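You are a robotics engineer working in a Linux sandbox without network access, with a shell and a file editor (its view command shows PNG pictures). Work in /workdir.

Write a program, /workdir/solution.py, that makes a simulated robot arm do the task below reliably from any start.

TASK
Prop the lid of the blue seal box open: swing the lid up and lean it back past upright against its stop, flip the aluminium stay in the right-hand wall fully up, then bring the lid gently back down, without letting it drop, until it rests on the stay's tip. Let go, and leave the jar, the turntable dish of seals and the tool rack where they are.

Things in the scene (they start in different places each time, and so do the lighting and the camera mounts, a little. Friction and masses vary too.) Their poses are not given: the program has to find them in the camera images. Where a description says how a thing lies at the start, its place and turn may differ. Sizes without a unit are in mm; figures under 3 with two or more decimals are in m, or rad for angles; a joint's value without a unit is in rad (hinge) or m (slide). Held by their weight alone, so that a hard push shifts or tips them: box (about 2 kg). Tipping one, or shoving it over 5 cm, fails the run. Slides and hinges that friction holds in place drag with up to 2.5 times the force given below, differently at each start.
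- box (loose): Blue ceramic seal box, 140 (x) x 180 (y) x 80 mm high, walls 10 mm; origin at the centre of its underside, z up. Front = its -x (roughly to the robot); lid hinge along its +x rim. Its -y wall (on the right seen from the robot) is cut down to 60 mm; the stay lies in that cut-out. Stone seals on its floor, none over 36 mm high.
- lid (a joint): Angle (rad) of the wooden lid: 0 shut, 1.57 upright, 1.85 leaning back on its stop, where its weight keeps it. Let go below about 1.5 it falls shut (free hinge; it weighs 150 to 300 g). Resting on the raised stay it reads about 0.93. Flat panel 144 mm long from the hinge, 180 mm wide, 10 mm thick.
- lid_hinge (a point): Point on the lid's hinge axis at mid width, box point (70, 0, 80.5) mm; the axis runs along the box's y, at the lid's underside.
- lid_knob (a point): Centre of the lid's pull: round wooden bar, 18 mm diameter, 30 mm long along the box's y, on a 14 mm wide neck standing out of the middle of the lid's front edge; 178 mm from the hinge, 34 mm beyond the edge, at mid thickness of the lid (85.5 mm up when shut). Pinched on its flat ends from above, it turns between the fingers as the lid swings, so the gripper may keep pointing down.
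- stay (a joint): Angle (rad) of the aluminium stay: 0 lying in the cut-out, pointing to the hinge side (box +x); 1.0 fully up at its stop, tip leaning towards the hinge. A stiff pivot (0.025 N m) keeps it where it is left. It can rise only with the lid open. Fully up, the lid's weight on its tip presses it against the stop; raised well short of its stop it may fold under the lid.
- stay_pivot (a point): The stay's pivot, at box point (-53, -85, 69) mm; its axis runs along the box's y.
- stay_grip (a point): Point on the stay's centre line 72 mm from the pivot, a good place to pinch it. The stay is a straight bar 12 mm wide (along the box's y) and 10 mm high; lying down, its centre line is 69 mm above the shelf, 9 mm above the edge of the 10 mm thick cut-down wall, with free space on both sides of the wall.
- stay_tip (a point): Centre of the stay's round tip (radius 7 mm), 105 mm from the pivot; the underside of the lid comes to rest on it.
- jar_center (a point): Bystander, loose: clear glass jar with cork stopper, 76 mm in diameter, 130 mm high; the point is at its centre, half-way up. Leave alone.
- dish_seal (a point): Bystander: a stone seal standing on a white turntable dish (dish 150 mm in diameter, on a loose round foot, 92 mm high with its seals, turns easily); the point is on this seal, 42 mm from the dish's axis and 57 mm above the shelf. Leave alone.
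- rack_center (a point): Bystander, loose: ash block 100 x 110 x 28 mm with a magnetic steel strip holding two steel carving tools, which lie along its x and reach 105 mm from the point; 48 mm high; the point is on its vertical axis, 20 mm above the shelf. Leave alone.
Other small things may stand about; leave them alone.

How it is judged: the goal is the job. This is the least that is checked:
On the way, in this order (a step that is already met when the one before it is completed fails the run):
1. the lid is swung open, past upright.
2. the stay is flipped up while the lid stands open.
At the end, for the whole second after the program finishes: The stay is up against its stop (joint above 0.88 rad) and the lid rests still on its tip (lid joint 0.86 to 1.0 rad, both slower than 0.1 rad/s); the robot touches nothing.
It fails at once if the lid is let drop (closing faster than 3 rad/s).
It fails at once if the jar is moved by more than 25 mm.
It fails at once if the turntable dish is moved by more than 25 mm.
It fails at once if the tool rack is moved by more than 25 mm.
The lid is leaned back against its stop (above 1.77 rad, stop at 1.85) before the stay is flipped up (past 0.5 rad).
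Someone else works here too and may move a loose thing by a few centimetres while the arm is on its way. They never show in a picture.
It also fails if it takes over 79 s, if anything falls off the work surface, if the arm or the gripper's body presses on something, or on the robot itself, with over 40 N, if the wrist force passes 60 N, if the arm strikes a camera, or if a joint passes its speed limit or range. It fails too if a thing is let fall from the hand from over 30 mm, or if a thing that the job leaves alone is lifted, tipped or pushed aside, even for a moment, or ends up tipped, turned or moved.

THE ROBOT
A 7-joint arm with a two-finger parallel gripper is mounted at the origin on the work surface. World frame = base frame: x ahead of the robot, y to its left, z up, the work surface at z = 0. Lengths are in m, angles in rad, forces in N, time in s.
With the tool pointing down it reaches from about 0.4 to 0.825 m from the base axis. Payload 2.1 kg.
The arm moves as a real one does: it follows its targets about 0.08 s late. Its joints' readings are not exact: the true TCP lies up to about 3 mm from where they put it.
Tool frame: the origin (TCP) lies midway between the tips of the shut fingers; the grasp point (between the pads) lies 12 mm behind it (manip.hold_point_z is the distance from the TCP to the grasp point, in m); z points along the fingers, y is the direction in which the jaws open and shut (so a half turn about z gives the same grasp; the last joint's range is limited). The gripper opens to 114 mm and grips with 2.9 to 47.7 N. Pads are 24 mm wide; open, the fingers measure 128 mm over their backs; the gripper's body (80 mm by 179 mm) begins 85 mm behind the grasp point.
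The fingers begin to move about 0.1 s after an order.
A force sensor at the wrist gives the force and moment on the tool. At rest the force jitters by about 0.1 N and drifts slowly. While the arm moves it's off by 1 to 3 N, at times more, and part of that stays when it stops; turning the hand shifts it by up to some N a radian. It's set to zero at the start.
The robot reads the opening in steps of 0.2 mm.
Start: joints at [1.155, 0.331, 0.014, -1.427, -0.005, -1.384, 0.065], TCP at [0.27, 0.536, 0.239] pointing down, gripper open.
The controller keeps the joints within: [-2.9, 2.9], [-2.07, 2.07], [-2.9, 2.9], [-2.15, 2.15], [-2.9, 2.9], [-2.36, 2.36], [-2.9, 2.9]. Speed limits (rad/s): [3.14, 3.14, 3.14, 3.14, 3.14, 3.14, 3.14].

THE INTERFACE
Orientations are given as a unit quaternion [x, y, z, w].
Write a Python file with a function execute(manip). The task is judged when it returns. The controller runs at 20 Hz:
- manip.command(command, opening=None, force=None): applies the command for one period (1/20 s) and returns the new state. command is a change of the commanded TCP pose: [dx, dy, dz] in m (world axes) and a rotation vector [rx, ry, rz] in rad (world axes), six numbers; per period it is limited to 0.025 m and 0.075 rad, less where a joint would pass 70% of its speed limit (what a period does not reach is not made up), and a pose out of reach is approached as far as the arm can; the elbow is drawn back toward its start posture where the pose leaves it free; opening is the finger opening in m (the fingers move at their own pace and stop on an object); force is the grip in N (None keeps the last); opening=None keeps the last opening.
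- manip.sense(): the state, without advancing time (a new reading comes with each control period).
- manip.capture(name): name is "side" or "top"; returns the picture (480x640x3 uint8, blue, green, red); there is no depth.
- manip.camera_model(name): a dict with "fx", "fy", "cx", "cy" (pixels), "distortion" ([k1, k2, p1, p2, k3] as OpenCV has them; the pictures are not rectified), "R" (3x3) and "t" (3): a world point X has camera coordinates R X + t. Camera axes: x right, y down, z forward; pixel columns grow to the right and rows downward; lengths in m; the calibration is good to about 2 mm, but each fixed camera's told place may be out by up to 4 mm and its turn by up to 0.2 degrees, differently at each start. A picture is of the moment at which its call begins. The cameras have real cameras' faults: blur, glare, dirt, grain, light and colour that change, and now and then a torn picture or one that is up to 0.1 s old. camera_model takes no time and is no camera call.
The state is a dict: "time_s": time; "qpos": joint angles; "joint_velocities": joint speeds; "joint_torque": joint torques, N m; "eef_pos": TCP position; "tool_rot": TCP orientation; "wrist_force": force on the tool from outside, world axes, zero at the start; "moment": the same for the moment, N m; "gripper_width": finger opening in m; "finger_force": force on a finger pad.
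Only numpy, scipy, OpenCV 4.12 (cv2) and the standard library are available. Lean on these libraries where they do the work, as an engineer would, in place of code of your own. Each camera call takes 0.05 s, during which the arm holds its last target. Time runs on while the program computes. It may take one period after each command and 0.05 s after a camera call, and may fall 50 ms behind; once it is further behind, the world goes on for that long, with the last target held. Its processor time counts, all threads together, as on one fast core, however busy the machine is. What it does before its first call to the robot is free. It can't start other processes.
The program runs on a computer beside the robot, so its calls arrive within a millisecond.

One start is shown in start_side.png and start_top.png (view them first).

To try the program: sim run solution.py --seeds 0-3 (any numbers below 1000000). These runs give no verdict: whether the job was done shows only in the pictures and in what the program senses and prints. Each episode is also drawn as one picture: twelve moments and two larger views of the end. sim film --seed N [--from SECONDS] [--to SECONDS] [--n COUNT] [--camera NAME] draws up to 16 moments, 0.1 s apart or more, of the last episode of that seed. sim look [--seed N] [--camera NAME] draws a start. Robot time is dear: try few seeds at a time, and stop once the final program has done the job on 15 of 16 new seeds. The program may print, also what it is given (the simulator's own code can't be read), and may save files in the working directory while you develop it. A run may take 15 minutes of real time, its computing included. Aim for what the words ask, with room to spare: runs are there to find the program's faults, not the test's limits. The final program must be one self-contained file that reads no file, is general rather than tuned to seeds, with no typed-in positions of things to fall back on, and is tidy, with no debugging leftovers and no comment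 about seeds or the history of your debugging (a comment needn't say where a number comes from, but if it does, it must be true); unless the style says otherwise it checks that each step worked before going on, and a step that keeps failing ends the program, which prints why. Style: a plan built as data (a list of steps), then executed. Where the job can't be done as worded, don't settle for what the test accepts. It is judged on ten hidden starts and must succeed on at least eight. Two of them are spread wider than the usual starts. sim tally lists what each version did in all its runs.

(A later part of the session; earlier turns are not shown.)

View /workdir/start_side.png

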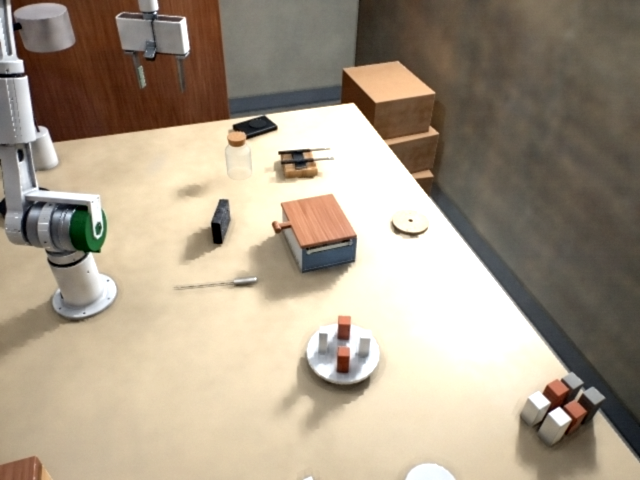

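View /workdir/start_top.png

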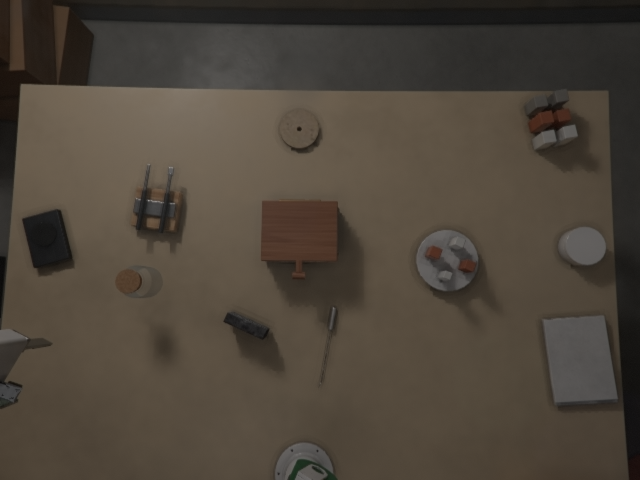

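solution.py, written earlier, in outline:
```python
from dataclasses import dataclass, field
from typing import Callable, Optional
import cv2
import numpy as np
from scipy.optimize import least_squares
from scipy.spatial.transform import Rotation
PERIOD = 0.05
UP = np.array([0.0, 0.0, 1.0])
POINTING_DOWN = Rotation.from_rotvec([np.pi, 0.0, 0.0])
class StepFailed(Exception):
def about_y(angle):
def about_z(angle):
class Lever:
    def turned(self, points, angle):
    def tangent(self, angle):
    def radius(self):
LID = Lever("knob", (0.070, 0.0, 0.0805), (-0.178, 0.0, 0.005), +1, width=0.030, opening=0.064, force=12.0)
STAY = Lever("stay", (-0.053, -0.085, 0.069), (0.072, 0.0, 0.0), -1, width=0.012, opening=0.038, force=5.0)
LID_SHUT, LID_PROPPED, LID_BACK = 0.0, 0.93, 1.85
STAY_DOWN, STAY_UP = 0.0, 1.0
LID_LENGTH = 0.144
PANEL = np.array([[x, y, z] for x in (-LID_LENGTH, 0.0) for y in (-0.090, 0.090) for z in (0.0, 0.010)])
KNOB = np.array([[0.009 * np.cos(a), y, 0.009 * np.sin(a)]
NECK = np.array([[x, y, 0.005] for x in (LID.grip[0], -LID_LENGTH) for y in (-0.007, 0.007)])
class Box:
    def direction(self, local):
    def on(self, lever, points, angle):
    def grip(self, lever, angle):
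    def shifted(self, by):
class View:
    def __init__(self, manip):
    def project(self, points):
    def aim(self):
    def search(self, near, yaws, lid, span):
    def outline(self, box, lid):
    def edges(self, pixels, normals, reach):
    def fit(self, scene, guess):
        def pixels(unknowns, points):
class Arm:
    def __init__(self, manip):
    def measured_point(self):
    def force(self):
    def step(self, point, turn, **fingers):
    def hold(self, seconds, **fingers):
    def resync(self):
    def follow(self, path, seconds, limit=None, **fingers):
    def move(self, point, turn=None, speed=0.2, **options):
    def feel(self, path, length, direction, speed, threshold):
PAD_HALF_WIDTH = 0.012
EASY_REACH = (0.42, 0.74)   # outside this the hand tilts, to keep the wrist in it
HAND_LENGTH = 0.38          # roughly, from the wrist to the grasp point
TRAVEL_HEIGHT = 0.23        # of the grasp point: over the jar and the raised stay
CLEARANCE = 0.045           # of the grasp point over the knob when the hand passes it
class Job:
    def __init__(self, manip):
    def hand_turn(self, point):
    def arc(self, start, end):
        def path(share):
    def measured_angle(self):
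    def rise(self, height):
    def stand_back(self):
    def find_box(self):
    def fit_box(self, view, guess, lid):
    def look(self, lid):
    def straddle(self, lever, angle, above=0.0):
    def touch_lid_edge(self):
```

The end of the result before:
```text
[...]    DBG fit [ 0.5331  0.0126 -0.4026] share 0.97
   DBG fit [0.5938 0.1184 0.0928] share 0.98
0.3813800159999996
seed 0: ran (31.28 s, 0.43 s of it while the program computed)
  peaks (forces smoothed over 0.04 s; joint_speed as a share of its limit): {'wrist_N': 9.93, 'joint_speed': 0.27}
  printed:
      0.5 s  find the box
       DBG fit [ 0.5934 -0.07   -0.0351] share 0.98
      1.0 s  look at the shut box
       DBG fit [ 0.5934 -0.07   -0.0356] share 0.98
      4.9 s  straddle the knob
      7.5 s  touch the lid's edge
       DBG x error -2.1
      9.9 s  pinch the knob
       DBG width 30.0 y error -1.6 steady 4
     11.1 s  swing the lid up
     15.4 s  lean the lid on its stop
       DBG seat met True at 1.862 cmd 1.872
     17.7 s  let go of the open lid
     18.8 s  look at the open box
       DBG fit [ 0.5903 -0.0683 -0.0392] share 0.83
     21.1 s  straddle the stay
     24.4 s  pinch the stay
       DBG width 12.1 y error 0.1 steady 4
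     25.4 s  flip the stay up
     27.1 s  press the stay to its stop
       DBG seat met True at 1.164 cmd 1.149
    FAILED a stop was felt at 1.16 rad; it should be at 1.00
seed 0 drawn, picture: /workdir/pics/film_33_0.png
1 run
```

```bash
cd /workdir; cat > pl.py <<'E'
import pickle,glob,sys,numpy as np
from solution import *
f=sorted(glob.glob('logs/r*'))[int(sys.argv[1])];d=pickle.load(open(f,'rb'));t0,t1=map(float,sys.argv[2:4]);k=int(sys.argv[4]) if len(sys.argv)>4 else 2
np.set_printoptions(precision=1,suppress=True,linewidth=160,floatmode='fixed')
L=d['log'];c=np.cumsum([s['cmd'][:3] for s in L],0);c+=L[9]['eef_pos']
for s,cc in list(zip(L,c))[::k]:
  if t0<=s['time_s']<=t1:
    x=Rotation.from_quat(s['tool_rot']).apply([1,0,0]);R=about_z(-np.arctan2(x[1],x[0]))
    print('%.2f'%s['time_s'],s['eef_pos']*1e3,'lag',R.apply(s['eef_pos']-cc)*1e3,'F',R.apply(s['wrist_force']),'w %.1f %.1f'%(s['gripper_width']*1e3,s['finger_force']))
E
python3 pl.py -1 7 18; echo; python3 pl.py -1 24 32; sim film --seed 0 --from 23 --to 31 --n 12
```

View /workdir/pics/film_33_0.png

```text
7.06 [485.0 -66.3  85.1] lag [ 1.8 -2.4  7.0] F [ 0.2 -0.7  0.5] w 64.1 0.0
7.16 [485.0 -66.3  79.3] lag [ 1.8 -2.4  5.7] F [0.9 0.5 1.2] w 64.1 0.0
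7.26 [485.0 -66.3  75.5] lag [ 1.8 -2.4  4.2] F [ 0.5 -0.1 -0.5] w 64.1 0.0
7.36 [485.0 -66.1  73.9] lag [ 1.8 -2.2  2.9] F [ 0.7 -0.6 -0.0] w 64.1 0.0
7.46 [485.1 -66.1  73.6] lag [ 1.9 -2.1  2.6] F [ 0.5 -0.4 -0.0] w 64.1 0.0
7.56 [485.0 -66.1  73.3] lag [ 1.2 -2.2  2.3] F [ 0.7 -0.4 -0.1] w 64.1 0.0
7.66 [485.2 -66.1  72.7] lag [-3.0 -2.2  1.7] F [ 0.2 -0.6 -0.3] w 64.1 0.0
7.76 [487.6 -66.1  72.5] lag [-4.9 -2.1  1.5] F [-0.0 -0.0  0.5] w 64.1 0.0
7.86 [494.5 -66.5  73.2] lag [ 1.3 -2.3  2.2] F [ 1.0 -0.3  0.8] w 64.1 0.0
7.96 [494.8 -66.6  73.3] lag [ 1.6 -2.3  2.3] F [ 0.5 -0.4  0.0] w 64.1 0.0
8.06 [494.8 -66.7  73.2] lag [ 1.7 -2.4  2.2] F [ 0.7 -0.4 -0.1] w 64.1 0.0
8.16 [494.9 -66.7  73.0] lag [ 1.1 -2.4  2.0] F [ 0.5 -0.5  0.0] w 64.1 0.0
8.26 [495.9 -66.7  73.5] lag [ 0.9 -2.4  2.5] F [ 0.9 -0.8 -0.1] w 64.1 0.0
8.36 [497.4 -66.7  74.1] lag [ 1.2 -2.3  3.1] F [ 0.4 -1.3  0.2] w 64.1 0.0
8.46 [498.6 -66.7  74.1] lag [ 1.2 -2.3  3.1] F [ 0.2 -0.5  0.2] w 64.1 0.0
8.56 [499.7 -66.7  74.0] lag [ 1.2 -2.3  3.0] F [ 0.5 -0.7 -0.0] w 64.1 0.0
8.66 [500.9 -66.8  74.0] lag [ 1.1 -2.3  2.9] F [ 0.5 -1.2 -0.4] w 64.1 0.0
8.76 [502.1 -66.8  73.9] lag [ 1.1 -2.3  2.9] F [ 1.1 -0.2 -0.0] w 64.1 0.0
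8.86 [503.2 -66.9  73.8] lag [ 1.1 -2.3  2.8] F [ 0.2 -0.4 -0.5] w 64.1 0.0
8.96 [504.4 -66.9  73.8] lag [ 1.1 -2.3  2.8] F [ 0.3 -0.9 -0.1] w 64.1 0.0
9.06 [505.2 -66.9  73.8] lag [ 0.6 -2.3  2.8] F [-0.1 -0.8  0.1] w 64.1 0.0
9.16 [505.1 -66.9  73.8] lag [-0.6 -2.3  2.8] F [ 0.4 -0.6  0.1] w 64.1 0.1
9.26 [505.2 -66.9  73.7] lag [-1.7 -2.3  2.7] F [-2.2 -0.3  2.4] w 64.1 1.3
9.36 [505.2 -66.9  73.6] lag [-1.7 -2.3  2.6] F [-4.1  0.2  4.4] w 64.1 2.3
9.46 [505.2 -67.0  73.6] lag [-1.1 -2.3  2.5] F [-5.7  0.2  6.3] w 64.1 3.1
9.56 [505.6 -67.1  73.6] lag [ 4.0 -2.4  2.6] F [-4.1 -0.1  4.4] w 64.1 2.5
9.66 [505.7 -67.2  73.5] lag [11.8 -2.6  2.5] F [ 1.1 -1.0  0.4] w 64.1 0.2
9.76 [496.9 -66.9  73.5] lag [10.5 -2.6  2.5] F [ 1.2 -0.5  0.1] w 64.1 0.0
9.86 [487.5 -66.2  73.6] lag [ 5.8 -2.2  2.5] F [-0.1 -0.9 -0.0] w 64.1 0.0
9.96 [483.5 -65.9  73.8] lag [ 2.4 -2.0  2.8] F [ 0.0 -0.5 -0.2] w 64.1 0.0
10.06 [483.2 -65.9  73.8] lag [ 2.2 -2.1  2.8] F [ 0.6 -0.2  0.0] w 64.1 0.0
10.16 [484.2 -66.2  73.8] lag [ 3.2 -2.3  2.8] F [ 0.4  0.1 -0.5] w 64.1 0.0
10.26 [484.8 -66.3  73.9] lag [ 3.8 -2.5  2.9] F [-0.0 -0.4 -0.5] w 64.1 0.0
10.36 [484.1 -66.2  73.9] lag [ 3.0 -2.2  2.9] F [ 0.6 -0.8 -0.1] w 55.7 0.0
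10.46 [483.7 -66.2  73.8] lag [ 2.7 -2.0  2.8] F [ 0.7 -0.4 -0.2] w 42.8 0.0
10.56 [483.4 -67.9  73.9] lag [ 2.3 -3.6  2.9] F [ 1.3 -2.8 -0.3] w 30.0 3.9
10.66 [483.4 -67.8  73.8] lag [ 2.4 -2.5  2.8] F [ 1.4 -1.2 -0.1] w 30.0 4.0
10.76 [483.3 -67.7  73.8] lag [ 2.3 -2.2  2.8] F [ 1.3 -0.8  0.1] w 30.0 4.0
10.86 [483.3 -67.8  73.8] lag [ 2.3 -2.0  2.8] F [ 1.5 -0.5 -0.3] w 30.0 4.0
10.96 [483.3 -67.8  73.8] lag [ 2.3 -1.9  2.8] F [ 1.7 -0.5 -0.7] w 30.0 12.0
11.06 [483.4 -67.8  73.8] lag [ 2.3 -1.9  2.8] F [ 1.8 -0.4 -0.8] w 30.0 12.0
11.16 [483.4 -67.8  73.9] lag [ 2.3 -2.3  2.8] F [ 1.6 -0.4 -0.9] w 30.0 12.0
11.26 [483.4 -67.8  74.2] lag [ 2.3 -2.3  2.3] F [ 2.0 -1.0 -1.1] w 30.0 12.0
11.36 [483.4 -67.7  75.0] lag [ 2.3 -2.3  1.3] F [ 3.5 -1.2 -1.7] w 30.0 12.0
11.46 [483.0 -67.6  76.4] lag [ 1.7 -2.2  0.1] F [ 5.3 -1.1 -2.5] w 30.0 12.0
11.56 [481.9 -67.3  79.1] lag [ 0.4 -1.9 -0.6] F [ 3.4 -0.9 -1.9] w 30.0 12.0
11.66 [482.0 -67.3  82.9] lag [ 0.2 -1.9 -1.1] F [ 3.6 -1.2 -1.4] w 30.0 12.0
11.76 [482.4 -67.3  87.5] lag [ 0.0 -1.9 -1.4] F [ 3.0 -1.2 -1.6] w 30.0 12.0
11.86 [483.0 -67.3  92.8] lag [-0.2 -1.9 -1.9] F [ 1.4 -1.3 -1.7] w 30.0 12.0
11.96 [483.9 -67.3  98.8] lag [-0.5 -1.8 -2.3] F [ 2.6 -0.7 -2.4] w 30.0 12.0
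12.06 [485.3 -67.3 105.5] lag [-0.7 -1.8 -2.6] F [ 0.9  0.4 -2.5] w 30.0 12.0
12.16 [487.0 -67.4 112.8] lag [-1.0 -1.8 -2.9] F [ 1.1 -0.2 -2.7] w 30.0 12.0
12.26 [489.3 -67.5 120.8] lag [-1.3 -1.8 -3.1] F [ 0.5  1.3 -1.9] w 30.0 12.0
12.36 [492.1 -67.6 129.1] lag [-1.7 -1.8 -3.2] F [ 1.4  1.2 -2.6] w 30.0 12.0
12.46 [495.5 -67.7 137.8] lag [-2.1 -1.8 -3.4] F [-0.2  1.0 -1.1] w 30.0 12.0
12.56 [499.6 -67.8 146.7] lag [-2.5 -1.8 -3.5] F [ 0.6  1.9 -1.7] w 30.0 12.0
12.66 [504.5 -68.0 155.9] lag [-2.8 -1.8 -3.3] F [ 0.2 -0.1 -1.5] w 30.0 12.0
12.76 [510.9 -68.2 166.2] lag [-2.4 -1.8 -2.1] F [ 0.1  0.7 -1.6] w 30.0 12.0
12.86 [517.5 -68.5 175.7] lag [-2.5 -1.8 -1.6] F [ 0.3  0.7 -2.5] w 30.0 12.0
12.96 [524.0 -68.7 184.0] lag [-3.3 -1.8 -1.9] F [ 0.9  0.6 -1.1] w 30.0 12.0
13.06 [531.4 -69.0 192.1] lag [-4.0 -1.8 -2.1] F [ 0.4  1.2 -1.4] w 30.0 12.0
13.16 [539.6 -69.2 200.1] lag [-4.4 -1.8 -1.9] F [ 1.1  1.0 -1.3] w 30.0 12.0
13.26 [548.3 -69.5 207.7] lag [-4.8 -1.8 -1.5] F [ 0.1  1.6 -2.0] w 30.0 12.0
13.36 [557.6 -69.9 214.8] lag [-5.2 -1.8 -1.1] F [ 1.5  0.6 -2.5] w 30.0 12.0
13.46 [567.2 -70.2 221.2] lag [-5.5 -1.8 -0.7] F [ 0.2  1.5 -0.5] w 30.0 12.0
13.56 [577.2 -70.6 226.9] lag [-5.8 -1.8 -0.2] F [-0.2  1.2 -2.3] w 30.0 12.0
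13.66 [587.4 -70.9 231.9] lag [-5.9 -1.8  0.4] F [-0.3  0.6 -1.8] w 30.0 12.0
13.76 [597.6 -71.2 236.2] lag [-6.0 -1.8  0.9] F [ 0.0  0.6 -1.3] w 30.0 12.0
13.86 [607.9 -71.6 239.8] lag [-6.0 -1.8  1.5] F [-1.0  1.1 -1.4] w 30.0 12.0
13.96 [618.1 -72.0 242.7] lag [-5.8 -1.8  2.1] F [-2.0  0.4  0.1] w 30.0 12.0
14.06 [628.0 -72.3 244.9] lag [-5.6 -1.8  2.6] F [-0.3  2.2 -0.4] w 30.0 12.0
14.16 [637.6 -72.6 246.4] lag [-5.3 -1.8  3.1] F [-0.5  2.1 -0.6] w 30.0 12.0
14.26 [647.0 -73.0 247.5] lag [-4.6 -1.8  3.6] F [-0.1  0.6 -0.9] w 30.0 12.0
14.36 [656.1 -73.3 248.0] lag [-3.8 -1.8  4.0] F [-0.3  0.9  0.8] w 30.0 12.0
14.46 [664.4 -73.6 248.1] lag [-3.0 -1.8  4.2] F [-0.2  1.2  1.5] w 30.0 12.0
14.56 [672.0 -73.9 247.8] lag [-2.3 -1.8  4.4] F [0.3 1.4 2.4] w 30.0 12.0
14.66 [678.8 -74.1 247.3] lag [-1.6 -1.8  4.5] F [-0.4  1.4  3.1] w 30.0 12.0
14.76 [684.8 -74.4 246.5] lag [-1.0 -1.8  4.5] F [0.2 1.8 4.3] w 30.0 12.0
14.86 [689.9 -74.5 245.8] lag [-0.4 -1.8  4.5] F [0.0 1.4 3.8] w 30.0 12.0
14.96 [694.3 -74.7 244.9] lag [ 0.2 -1.8  4.3] F [0.5 1.7 5.6] w 30.0 12.0
15.06 [698.0 -74.8 244.2] lag [ 1.0 -1.8  4.2] F [0.6 2.1 5.6] w 30.0 12.0
15.16 [702.2 -74.9 243.3] lag [ 3.2 -1.8  3.8] F [0.2 2.5 4.2] w 30.0 12.0
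15.26 [703.7 -75.0 242.9] lag [ 3.4 -1.8  3.7] F [1.1 2.0 4.8] w 30.0 12.0
15.36 [704.7 -75.1 242.6] lag [ 4.0 -1.8  3.5] F [1.4 1.8 4.8] w 30.0 12.0
15.46 [705.0 -75.1 242.6] lag [ 4.2 -1.8  3.5] F [1.2 2.1 5.0] w 30.0 12.0
15.56 [705.0 -75.1 242.5] lag [ 4.3 -1.8  3.5] F [1.1 1.7 5.0] w 30.0 12.0
15.66 [705.2 -75.1 242.5] lag [ 4.4 -1.8  3.4] F [1.6 1.8 4.8] w 30.0 12.0
15.76 [705.3 -75.1 242.5] lag [ 3.6 -1.8  3.7] F [1.6 2.0 4.8] w 30.0 12.0
15.86 [706.1 -75.1 242.3] lag [ 3.4 -1.8  3.6] F [1.4 2.2 4.9] w 30.0 12.0
15.96 [707.0 -75.1 242.1] lag [ 3.4 -1.8  3.7] F [1.3 2.4 4.8] w 30.0 12.0
16.06 [708.0 -75.1 241.8] lag [ 3.4 -1.8  3.7] F [1.6 1.9 5.1] w 30.0 12.0
16.16 [708.9 -75.2 241.5] lag [ 3.4 -1.8  3.6] F [1.3 2.1 5.0] w 30.0 12.0
16.26 [709.8 -75.2 241.3] lag [ 3.3 -1.8  3.7] F [1.5 1.9 4.9] w 30.0 12.0
16.36 [710.8 -75.3 241.0] lag [ 3.3 -1.8  3.6] F [1.5 1.7 5.0] w 30.0 12.0
16.46 [711.8 -75.3 240.7] lag [ 3.3 -1.8  3.7] F [1.2 1.9 5.2] w 30.0 12.0
16.56 [712.6 -75.3 240.4] lag [ 3.2 -1.8  3.6] F [1.3 2.0 4.9] w 30.0 12.0
16.66 [713.6 -75.4 240.1] lag [ 3.3 -1.8  3.6] F [1.4 2.2 5.1] w 30.0 12.0
16.76 [714.5 -75.4 239.8] lag [ 3.2 -1.8  3.6] F [1.3 2.4 5.1] w 30.0 12.0
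16.86 [715.4 -75.4 239.6] lag [ 3.2 -1.8  3.6] F [1.8 1.9 5.1] w 30.0 12.0
16.96 [716.4 -75.4 239.2] lag [ 3.2 -1.8  3.6] F [1.6 1.7 4.9] w 30.0 12.0
17.06 [717.3 -75.4 238.9] lag [ 3.1 -1.8  3.6] F [1.8 1.8 5.4] w 30.0 12.0
17.16 [717.3 -75.5 238.9] lag [ 2.2 -1.8  3.9] F [0.6 2.4 6.3] w 30.0 12.0
17.26 [717.3 -75.5 238.9] lag [ 1.2 -1.8  4.2] F [0.5 2.2 6.6] w 30.0 12.0
17.36 [717.3 -75.5 238.8] lag [ 0.8 -1.8  4.3] F [-0.2  2.2  7.1] w 30.0 12.0
17.46 [717.2 -75.5 238.8] lag [ 0.7 -1.8  4.3] F [-0.4  2.3  7.0] w 30.0 12.0
17.56 [717.3 -75.5 238.8] lag [ 1.6 -1.8  4.0] F [-0.6  2.3  7.0] w 30.0 12.0
17.66 [717.3 -75.5 238.8] lag [ 2.5 -1.8  3.7] F [-0.6  2.5  7.3] w 30.0 12.0
17.76 [717.3 -75.5 238.8] lag [ 2.5 -1.8  3.7] F [-0.5  2.4  8.1] w 30.0 12.0
17.86 [718.4 -78.5 236.5] lag [ 3.8 -4.8  1.4] F [ 1.6  0.2 -0.5] w 38.3 0.0
17.96 [717.5 -81.2 235.8] lag [ 3.0 -7.5  0.7] F [0.1 0.3 0.6] w 51.2 0.0

24.08 [ 606.8 -157.2   64.9] lag [ 1.8 -2.3  5.2] F [ 0.4 -0.1 -0.5] w 38.1 0.0
24.18 [ 606.8 -157.2   61.7] lag [ 1.8 -2.3  3.9] F [ 0.5 -0.4  0.1] w 38.1 0.0
24.28 [ 606.8 -157.2   60.4] lag [ 1.9 -2.3  2.9] F [ 0.9 -0.3  0.1] w 38.1 0.0
24.38 [ 606.9 -157.2   60.3] lag [ 2.0 -2.4  2.8] F [ 0.6 -0.6  0.1] w 38.1 0.0
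24.48 [ 606.9 -157.2   60.2] lag [ 1.9 -2.4  2.7] F [ 0.6 -0.6  0.0] w 38.1 0.0
24.58 [ 606.8 -157.2   60.1] lag [ 1.9 -2.3  2.6] F [ 0.7 -0.5  0.3] w 38.1 0.0
24.68 [ 606.8 -157.2   60.0] lag [ 1.9 -2.3  2.5] F [ 0.5 -0.3  0.2] w 38.1 0.0
24.78 [ 606.8 -157.2   59.9] lag [ 1.8 -2.3  2.4] F [ 0.3 -0.4  0.2] w 38.1 0.0
24.88 [ 606.8 -157.2   59.8] lag [ 1.8 -2.3  2.3] F [ 0.5 -0.3  0.2] w 29.7 0.0
24.98 [ 606.7 -157.2   59.7] lag [ 1.8 -2.4  2.2] F [ 0.4 -0.5  0.2] w 16.8 0.0
25.08 [ 606.7 -157.1   59.7] lag [ 1.8 -2.2  2.2] F [ 0.4 -0.3  0.0] w 12.1 4.0
25.18 [ 606.7 -157.1   59.7] lag [ 1.7 -2.3  2.2] F [ 0.3 -0.4  0.7] w 12.1 4.0
25.28 [ 606.7 -157.1   59.7] lag [ 1.8 -2.2  2.2] F [ 0.4 -0.4  0.9] w 12.1 5.0
25.38 [ 606.7 -157.1   59.7] lag [ 1.8 -2.2  2.2] F [ 0.3 -0.2  1.3] w 12.1 5.0
25.48 [ 606.7 -157.1   59.6] lag [ 1.7 -2.3  1.6] F [ 0.5 -0.2  1.3] w 12.1 5.0
25.58 [ 606.7 -157.1   59.8] lag [ 1.8 -2.3  0.3] F [ 0.8 -0.5 -1.6] w 12.1 5.0
25.68 [ 606.7 -157.1   61.1] lag [ 1.9 -2.3 -0.9] F [ 1.3 -0.8 -1.9] w 12.1 5.0
25.78 [ 606.3 -157.0   63.8] lag [ 1.7 -2.2 -1.5] F [ 3.2 -0.6 -2.0] w 12.1 5.0
25.88 [ 605.4 -157.0   67.8] lag [ 1.4 -2.2 -1.5] F [ 2.8 -0.9 -1.8] w 12.1 5.0
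25.98 [ 604.6 -156.9   72.5] lag [ 1.5 -2.2 -1.4] F [ 1.8 -0.6 -1.5] w 12.1 5.0
26.08 [ 603.4 -156.9   77.4] lag [ 1.7 -2.2 -1.4] F [ 1.3 -1.3 -0.9] w 12.1 5.0
26.18 [ 601.9 -156.8   82.6] lag [ 2.0 -2.2 -1.4] F [ 0.9 -1.2 -2.6] w 12.1 5.0
26.28 [ 599.9 -156.7   87.9] lag [ 2.3 -2.2 -1.2] F [ 0.2 -0.4 -2.2] w 12.1 5.0
26.38 [ 597.4 -156.6   93.4] lag [ 2.4 -2.1 -0.6] F [ 0.3 -2.9 -2.7] w 12.1 5.0
26.48 [ 594.7 -156.5   99.0] lag [ 2.6 -2.1  0.5] F [-0.6 -1.0 -2.6] w 12.1 5.0
26.58 [ 592.9 -156.3  103.4] lag [ 3.7 -2.0  0.9] F [-0.3 -1.5 -2.7] w 12.1 5.0
26.68 [ 590.4 -156.3  107.0] lag [ 4.1 -2.0  1.2] F [-0.4 -0.4 -2.6] w 12.1 5.0
26.78 [ 588.0 -156.2  110.1] lag [ 4.1 -2.1  1.6] F [-0.2 -1.5 -2.8] w 12.1 5.0
26.88 [ 586.0 -156.1  112.5] lag [ 4.2 -2.0  2.0] F [-0.2 -0.6 -2.9] w 12.1 5.0
26.98 [ 584.5 -156.1  114.1] lag [ 4.2 -2.1  2.2] F [-0.2 -1.2 -2.7] w 12.1 5.0
27.08 [ 583.5 -156.1  115.0] lag [ 4.0 -2.1  2.6] F [ 0.9 -0.8 -2.7] w 12.1 5.0
27.18 [ 582.9 -156.1  115.6] lag [ 3.5 -2.1  3.1] F [ 0.8 -0.8 -2.1] w 12.1 5.0
27.28 [ 582.7 -156.1  115.8] lag [ 3.3 -2.1  3.2] F [ 1.5 -0.5 -2.1] w 12.1 5.0
27.38 [ 582.6 -156.1  115.8] lag [ 3.2 -2.1  3.3] F [ 1.7 -0.5 -1.7] w 12.1 5.0
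27.48 [ 582.5 -156.1  115.9] lag [ 3.5 -2.1  3.1] F [ 2.0 -0.4 -1.1] w 12.1 5.0
27.58 [ 581.9 -156.0  116.5] lag [ 3.6 -2.1  3.0] F [ 2.2 -0.4 -0.8] w 12.1 5.0
27.68 [ 581.0 -156.0  117.1] lag [ 3.5 -2.1  3.0] F [ 2.2 -0.8 -1.1] w 12.1 5.0
27.78 [ 580.3 -156.0  117.8] lag [ 3.5 -2.1  3.1] F [ 2.5 -0.5 -0.1] w 12.1 5.0
27.88 [ 579.4 -155.9  118.4] lag [ 3.5 -2.1  3.1] F [ 2.9 -1.0 -0.0] w 12.1 5.0
27.98 [ 578.7 -155.9  118.9] lag [ 3.5 -2.1  3.1] F [ 3.1 -1.1  0.4] w 11.9 5.0
28.08 [ 577.9 -155.9  119.5] lag [ 3.5 -2.1  3.1] F [ 3.7 -1.0  1.0] w 11.9 5.0
28.18 [ 577.0 -155.8  120.0] lag [ 3.4 -2.1  3.1] F [ 3.4 -1.0  0.9] w 11.9 5.0
28.28 [ 576.2 -155.8  120.6] lag [ 3.4 -2.1  3.0] F [ 3.5 -1.0  1.5] w 11.9 5.0
28.38 [ 575.1 -155.7  121.0] lag [ 3.2 -2.0  3.0] F [ 4.0 -1.0  1.6] w 12.1 5.0
28.48 [ 574.0 -155.6  121.2] lag [ 2.9 -2.0  2.6] F [ 3.6 -1.0  1.1] w 12.1 5.0
28.58 [ 573.1 -155.6  121.8] lag [ 2.9 -1.9  2.7] F [ 4.2 -1.0  1.4] w 12.1 5.0
28.68 [ 572.3 -155.5  122.3] lag [ 2.8 -1.9  2.7] F [ 4.2 -0.6  1.9] w 12.1 5.0
28.78 [ 571.4 -155.5  122.8] lag [ 2.8 -1.9  2.7] F [ 3.6 -0.7  2.4] w 12.1 5.0
28.88 [ 570.6 -155.5  123.3] lag [ 2.8 -2.0  2.7] F [ 3.4 -0.7  2.3] w 12.1 5.0
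28.98 [ 569.7 -155.5  123.8] lag [ 2.8 -2.0  2.7] F [ 4.3 -0.3  2.4] w 12.1 5.0
29.08 [ 568.6 -155.4  123.9] lag [ 2.6 -1.9  2.4] F [ 4.0 -0.2  1.6] w 12.1 5.0
29.18 [ 567.4 -155.3  124.0] lag [ 2.3 -1.8  2.0] F [ 4.1 -0.6  0.6] w 12.1 5.0
29.28 [ 566.1 -155.1  124.0] lag [ 1.9 -1.8  1.7] F [ 3.2 -0.5 -0.7] w 12.1 5.0
29.38 [ 564.8 -155.1  124.1] lag [ 1.5 -1.7  1.3] F [ 3.4 -0.3 -1.6] w 12.1 5.0
29.48 [ 563.6 -155.0  124.1] lag [ 1.1 -1.7  0.9] F [ 3.3  0.2 -3.5] w 12.3 5.0
29.58 [ 562.6 -155.0  124.2] lag [ 0.1 -1.8  1.0] F [ 2.3  0.3 -4.4] w 12.3 5.0
29.68 [ 562.6 -155.0  124.2] lag [ 0.3 -1.8  1.0] F [ 2.5  0.1 -5.6] w 12.3 5.0
29.78 [ 562.1 -155.0  124.3] lag [ 0.5 -1.7  0.7] F [ 2.0  0.5 -6.8] w 12.3 5.0
picture: /workdir/pics/part_0_0.png
```

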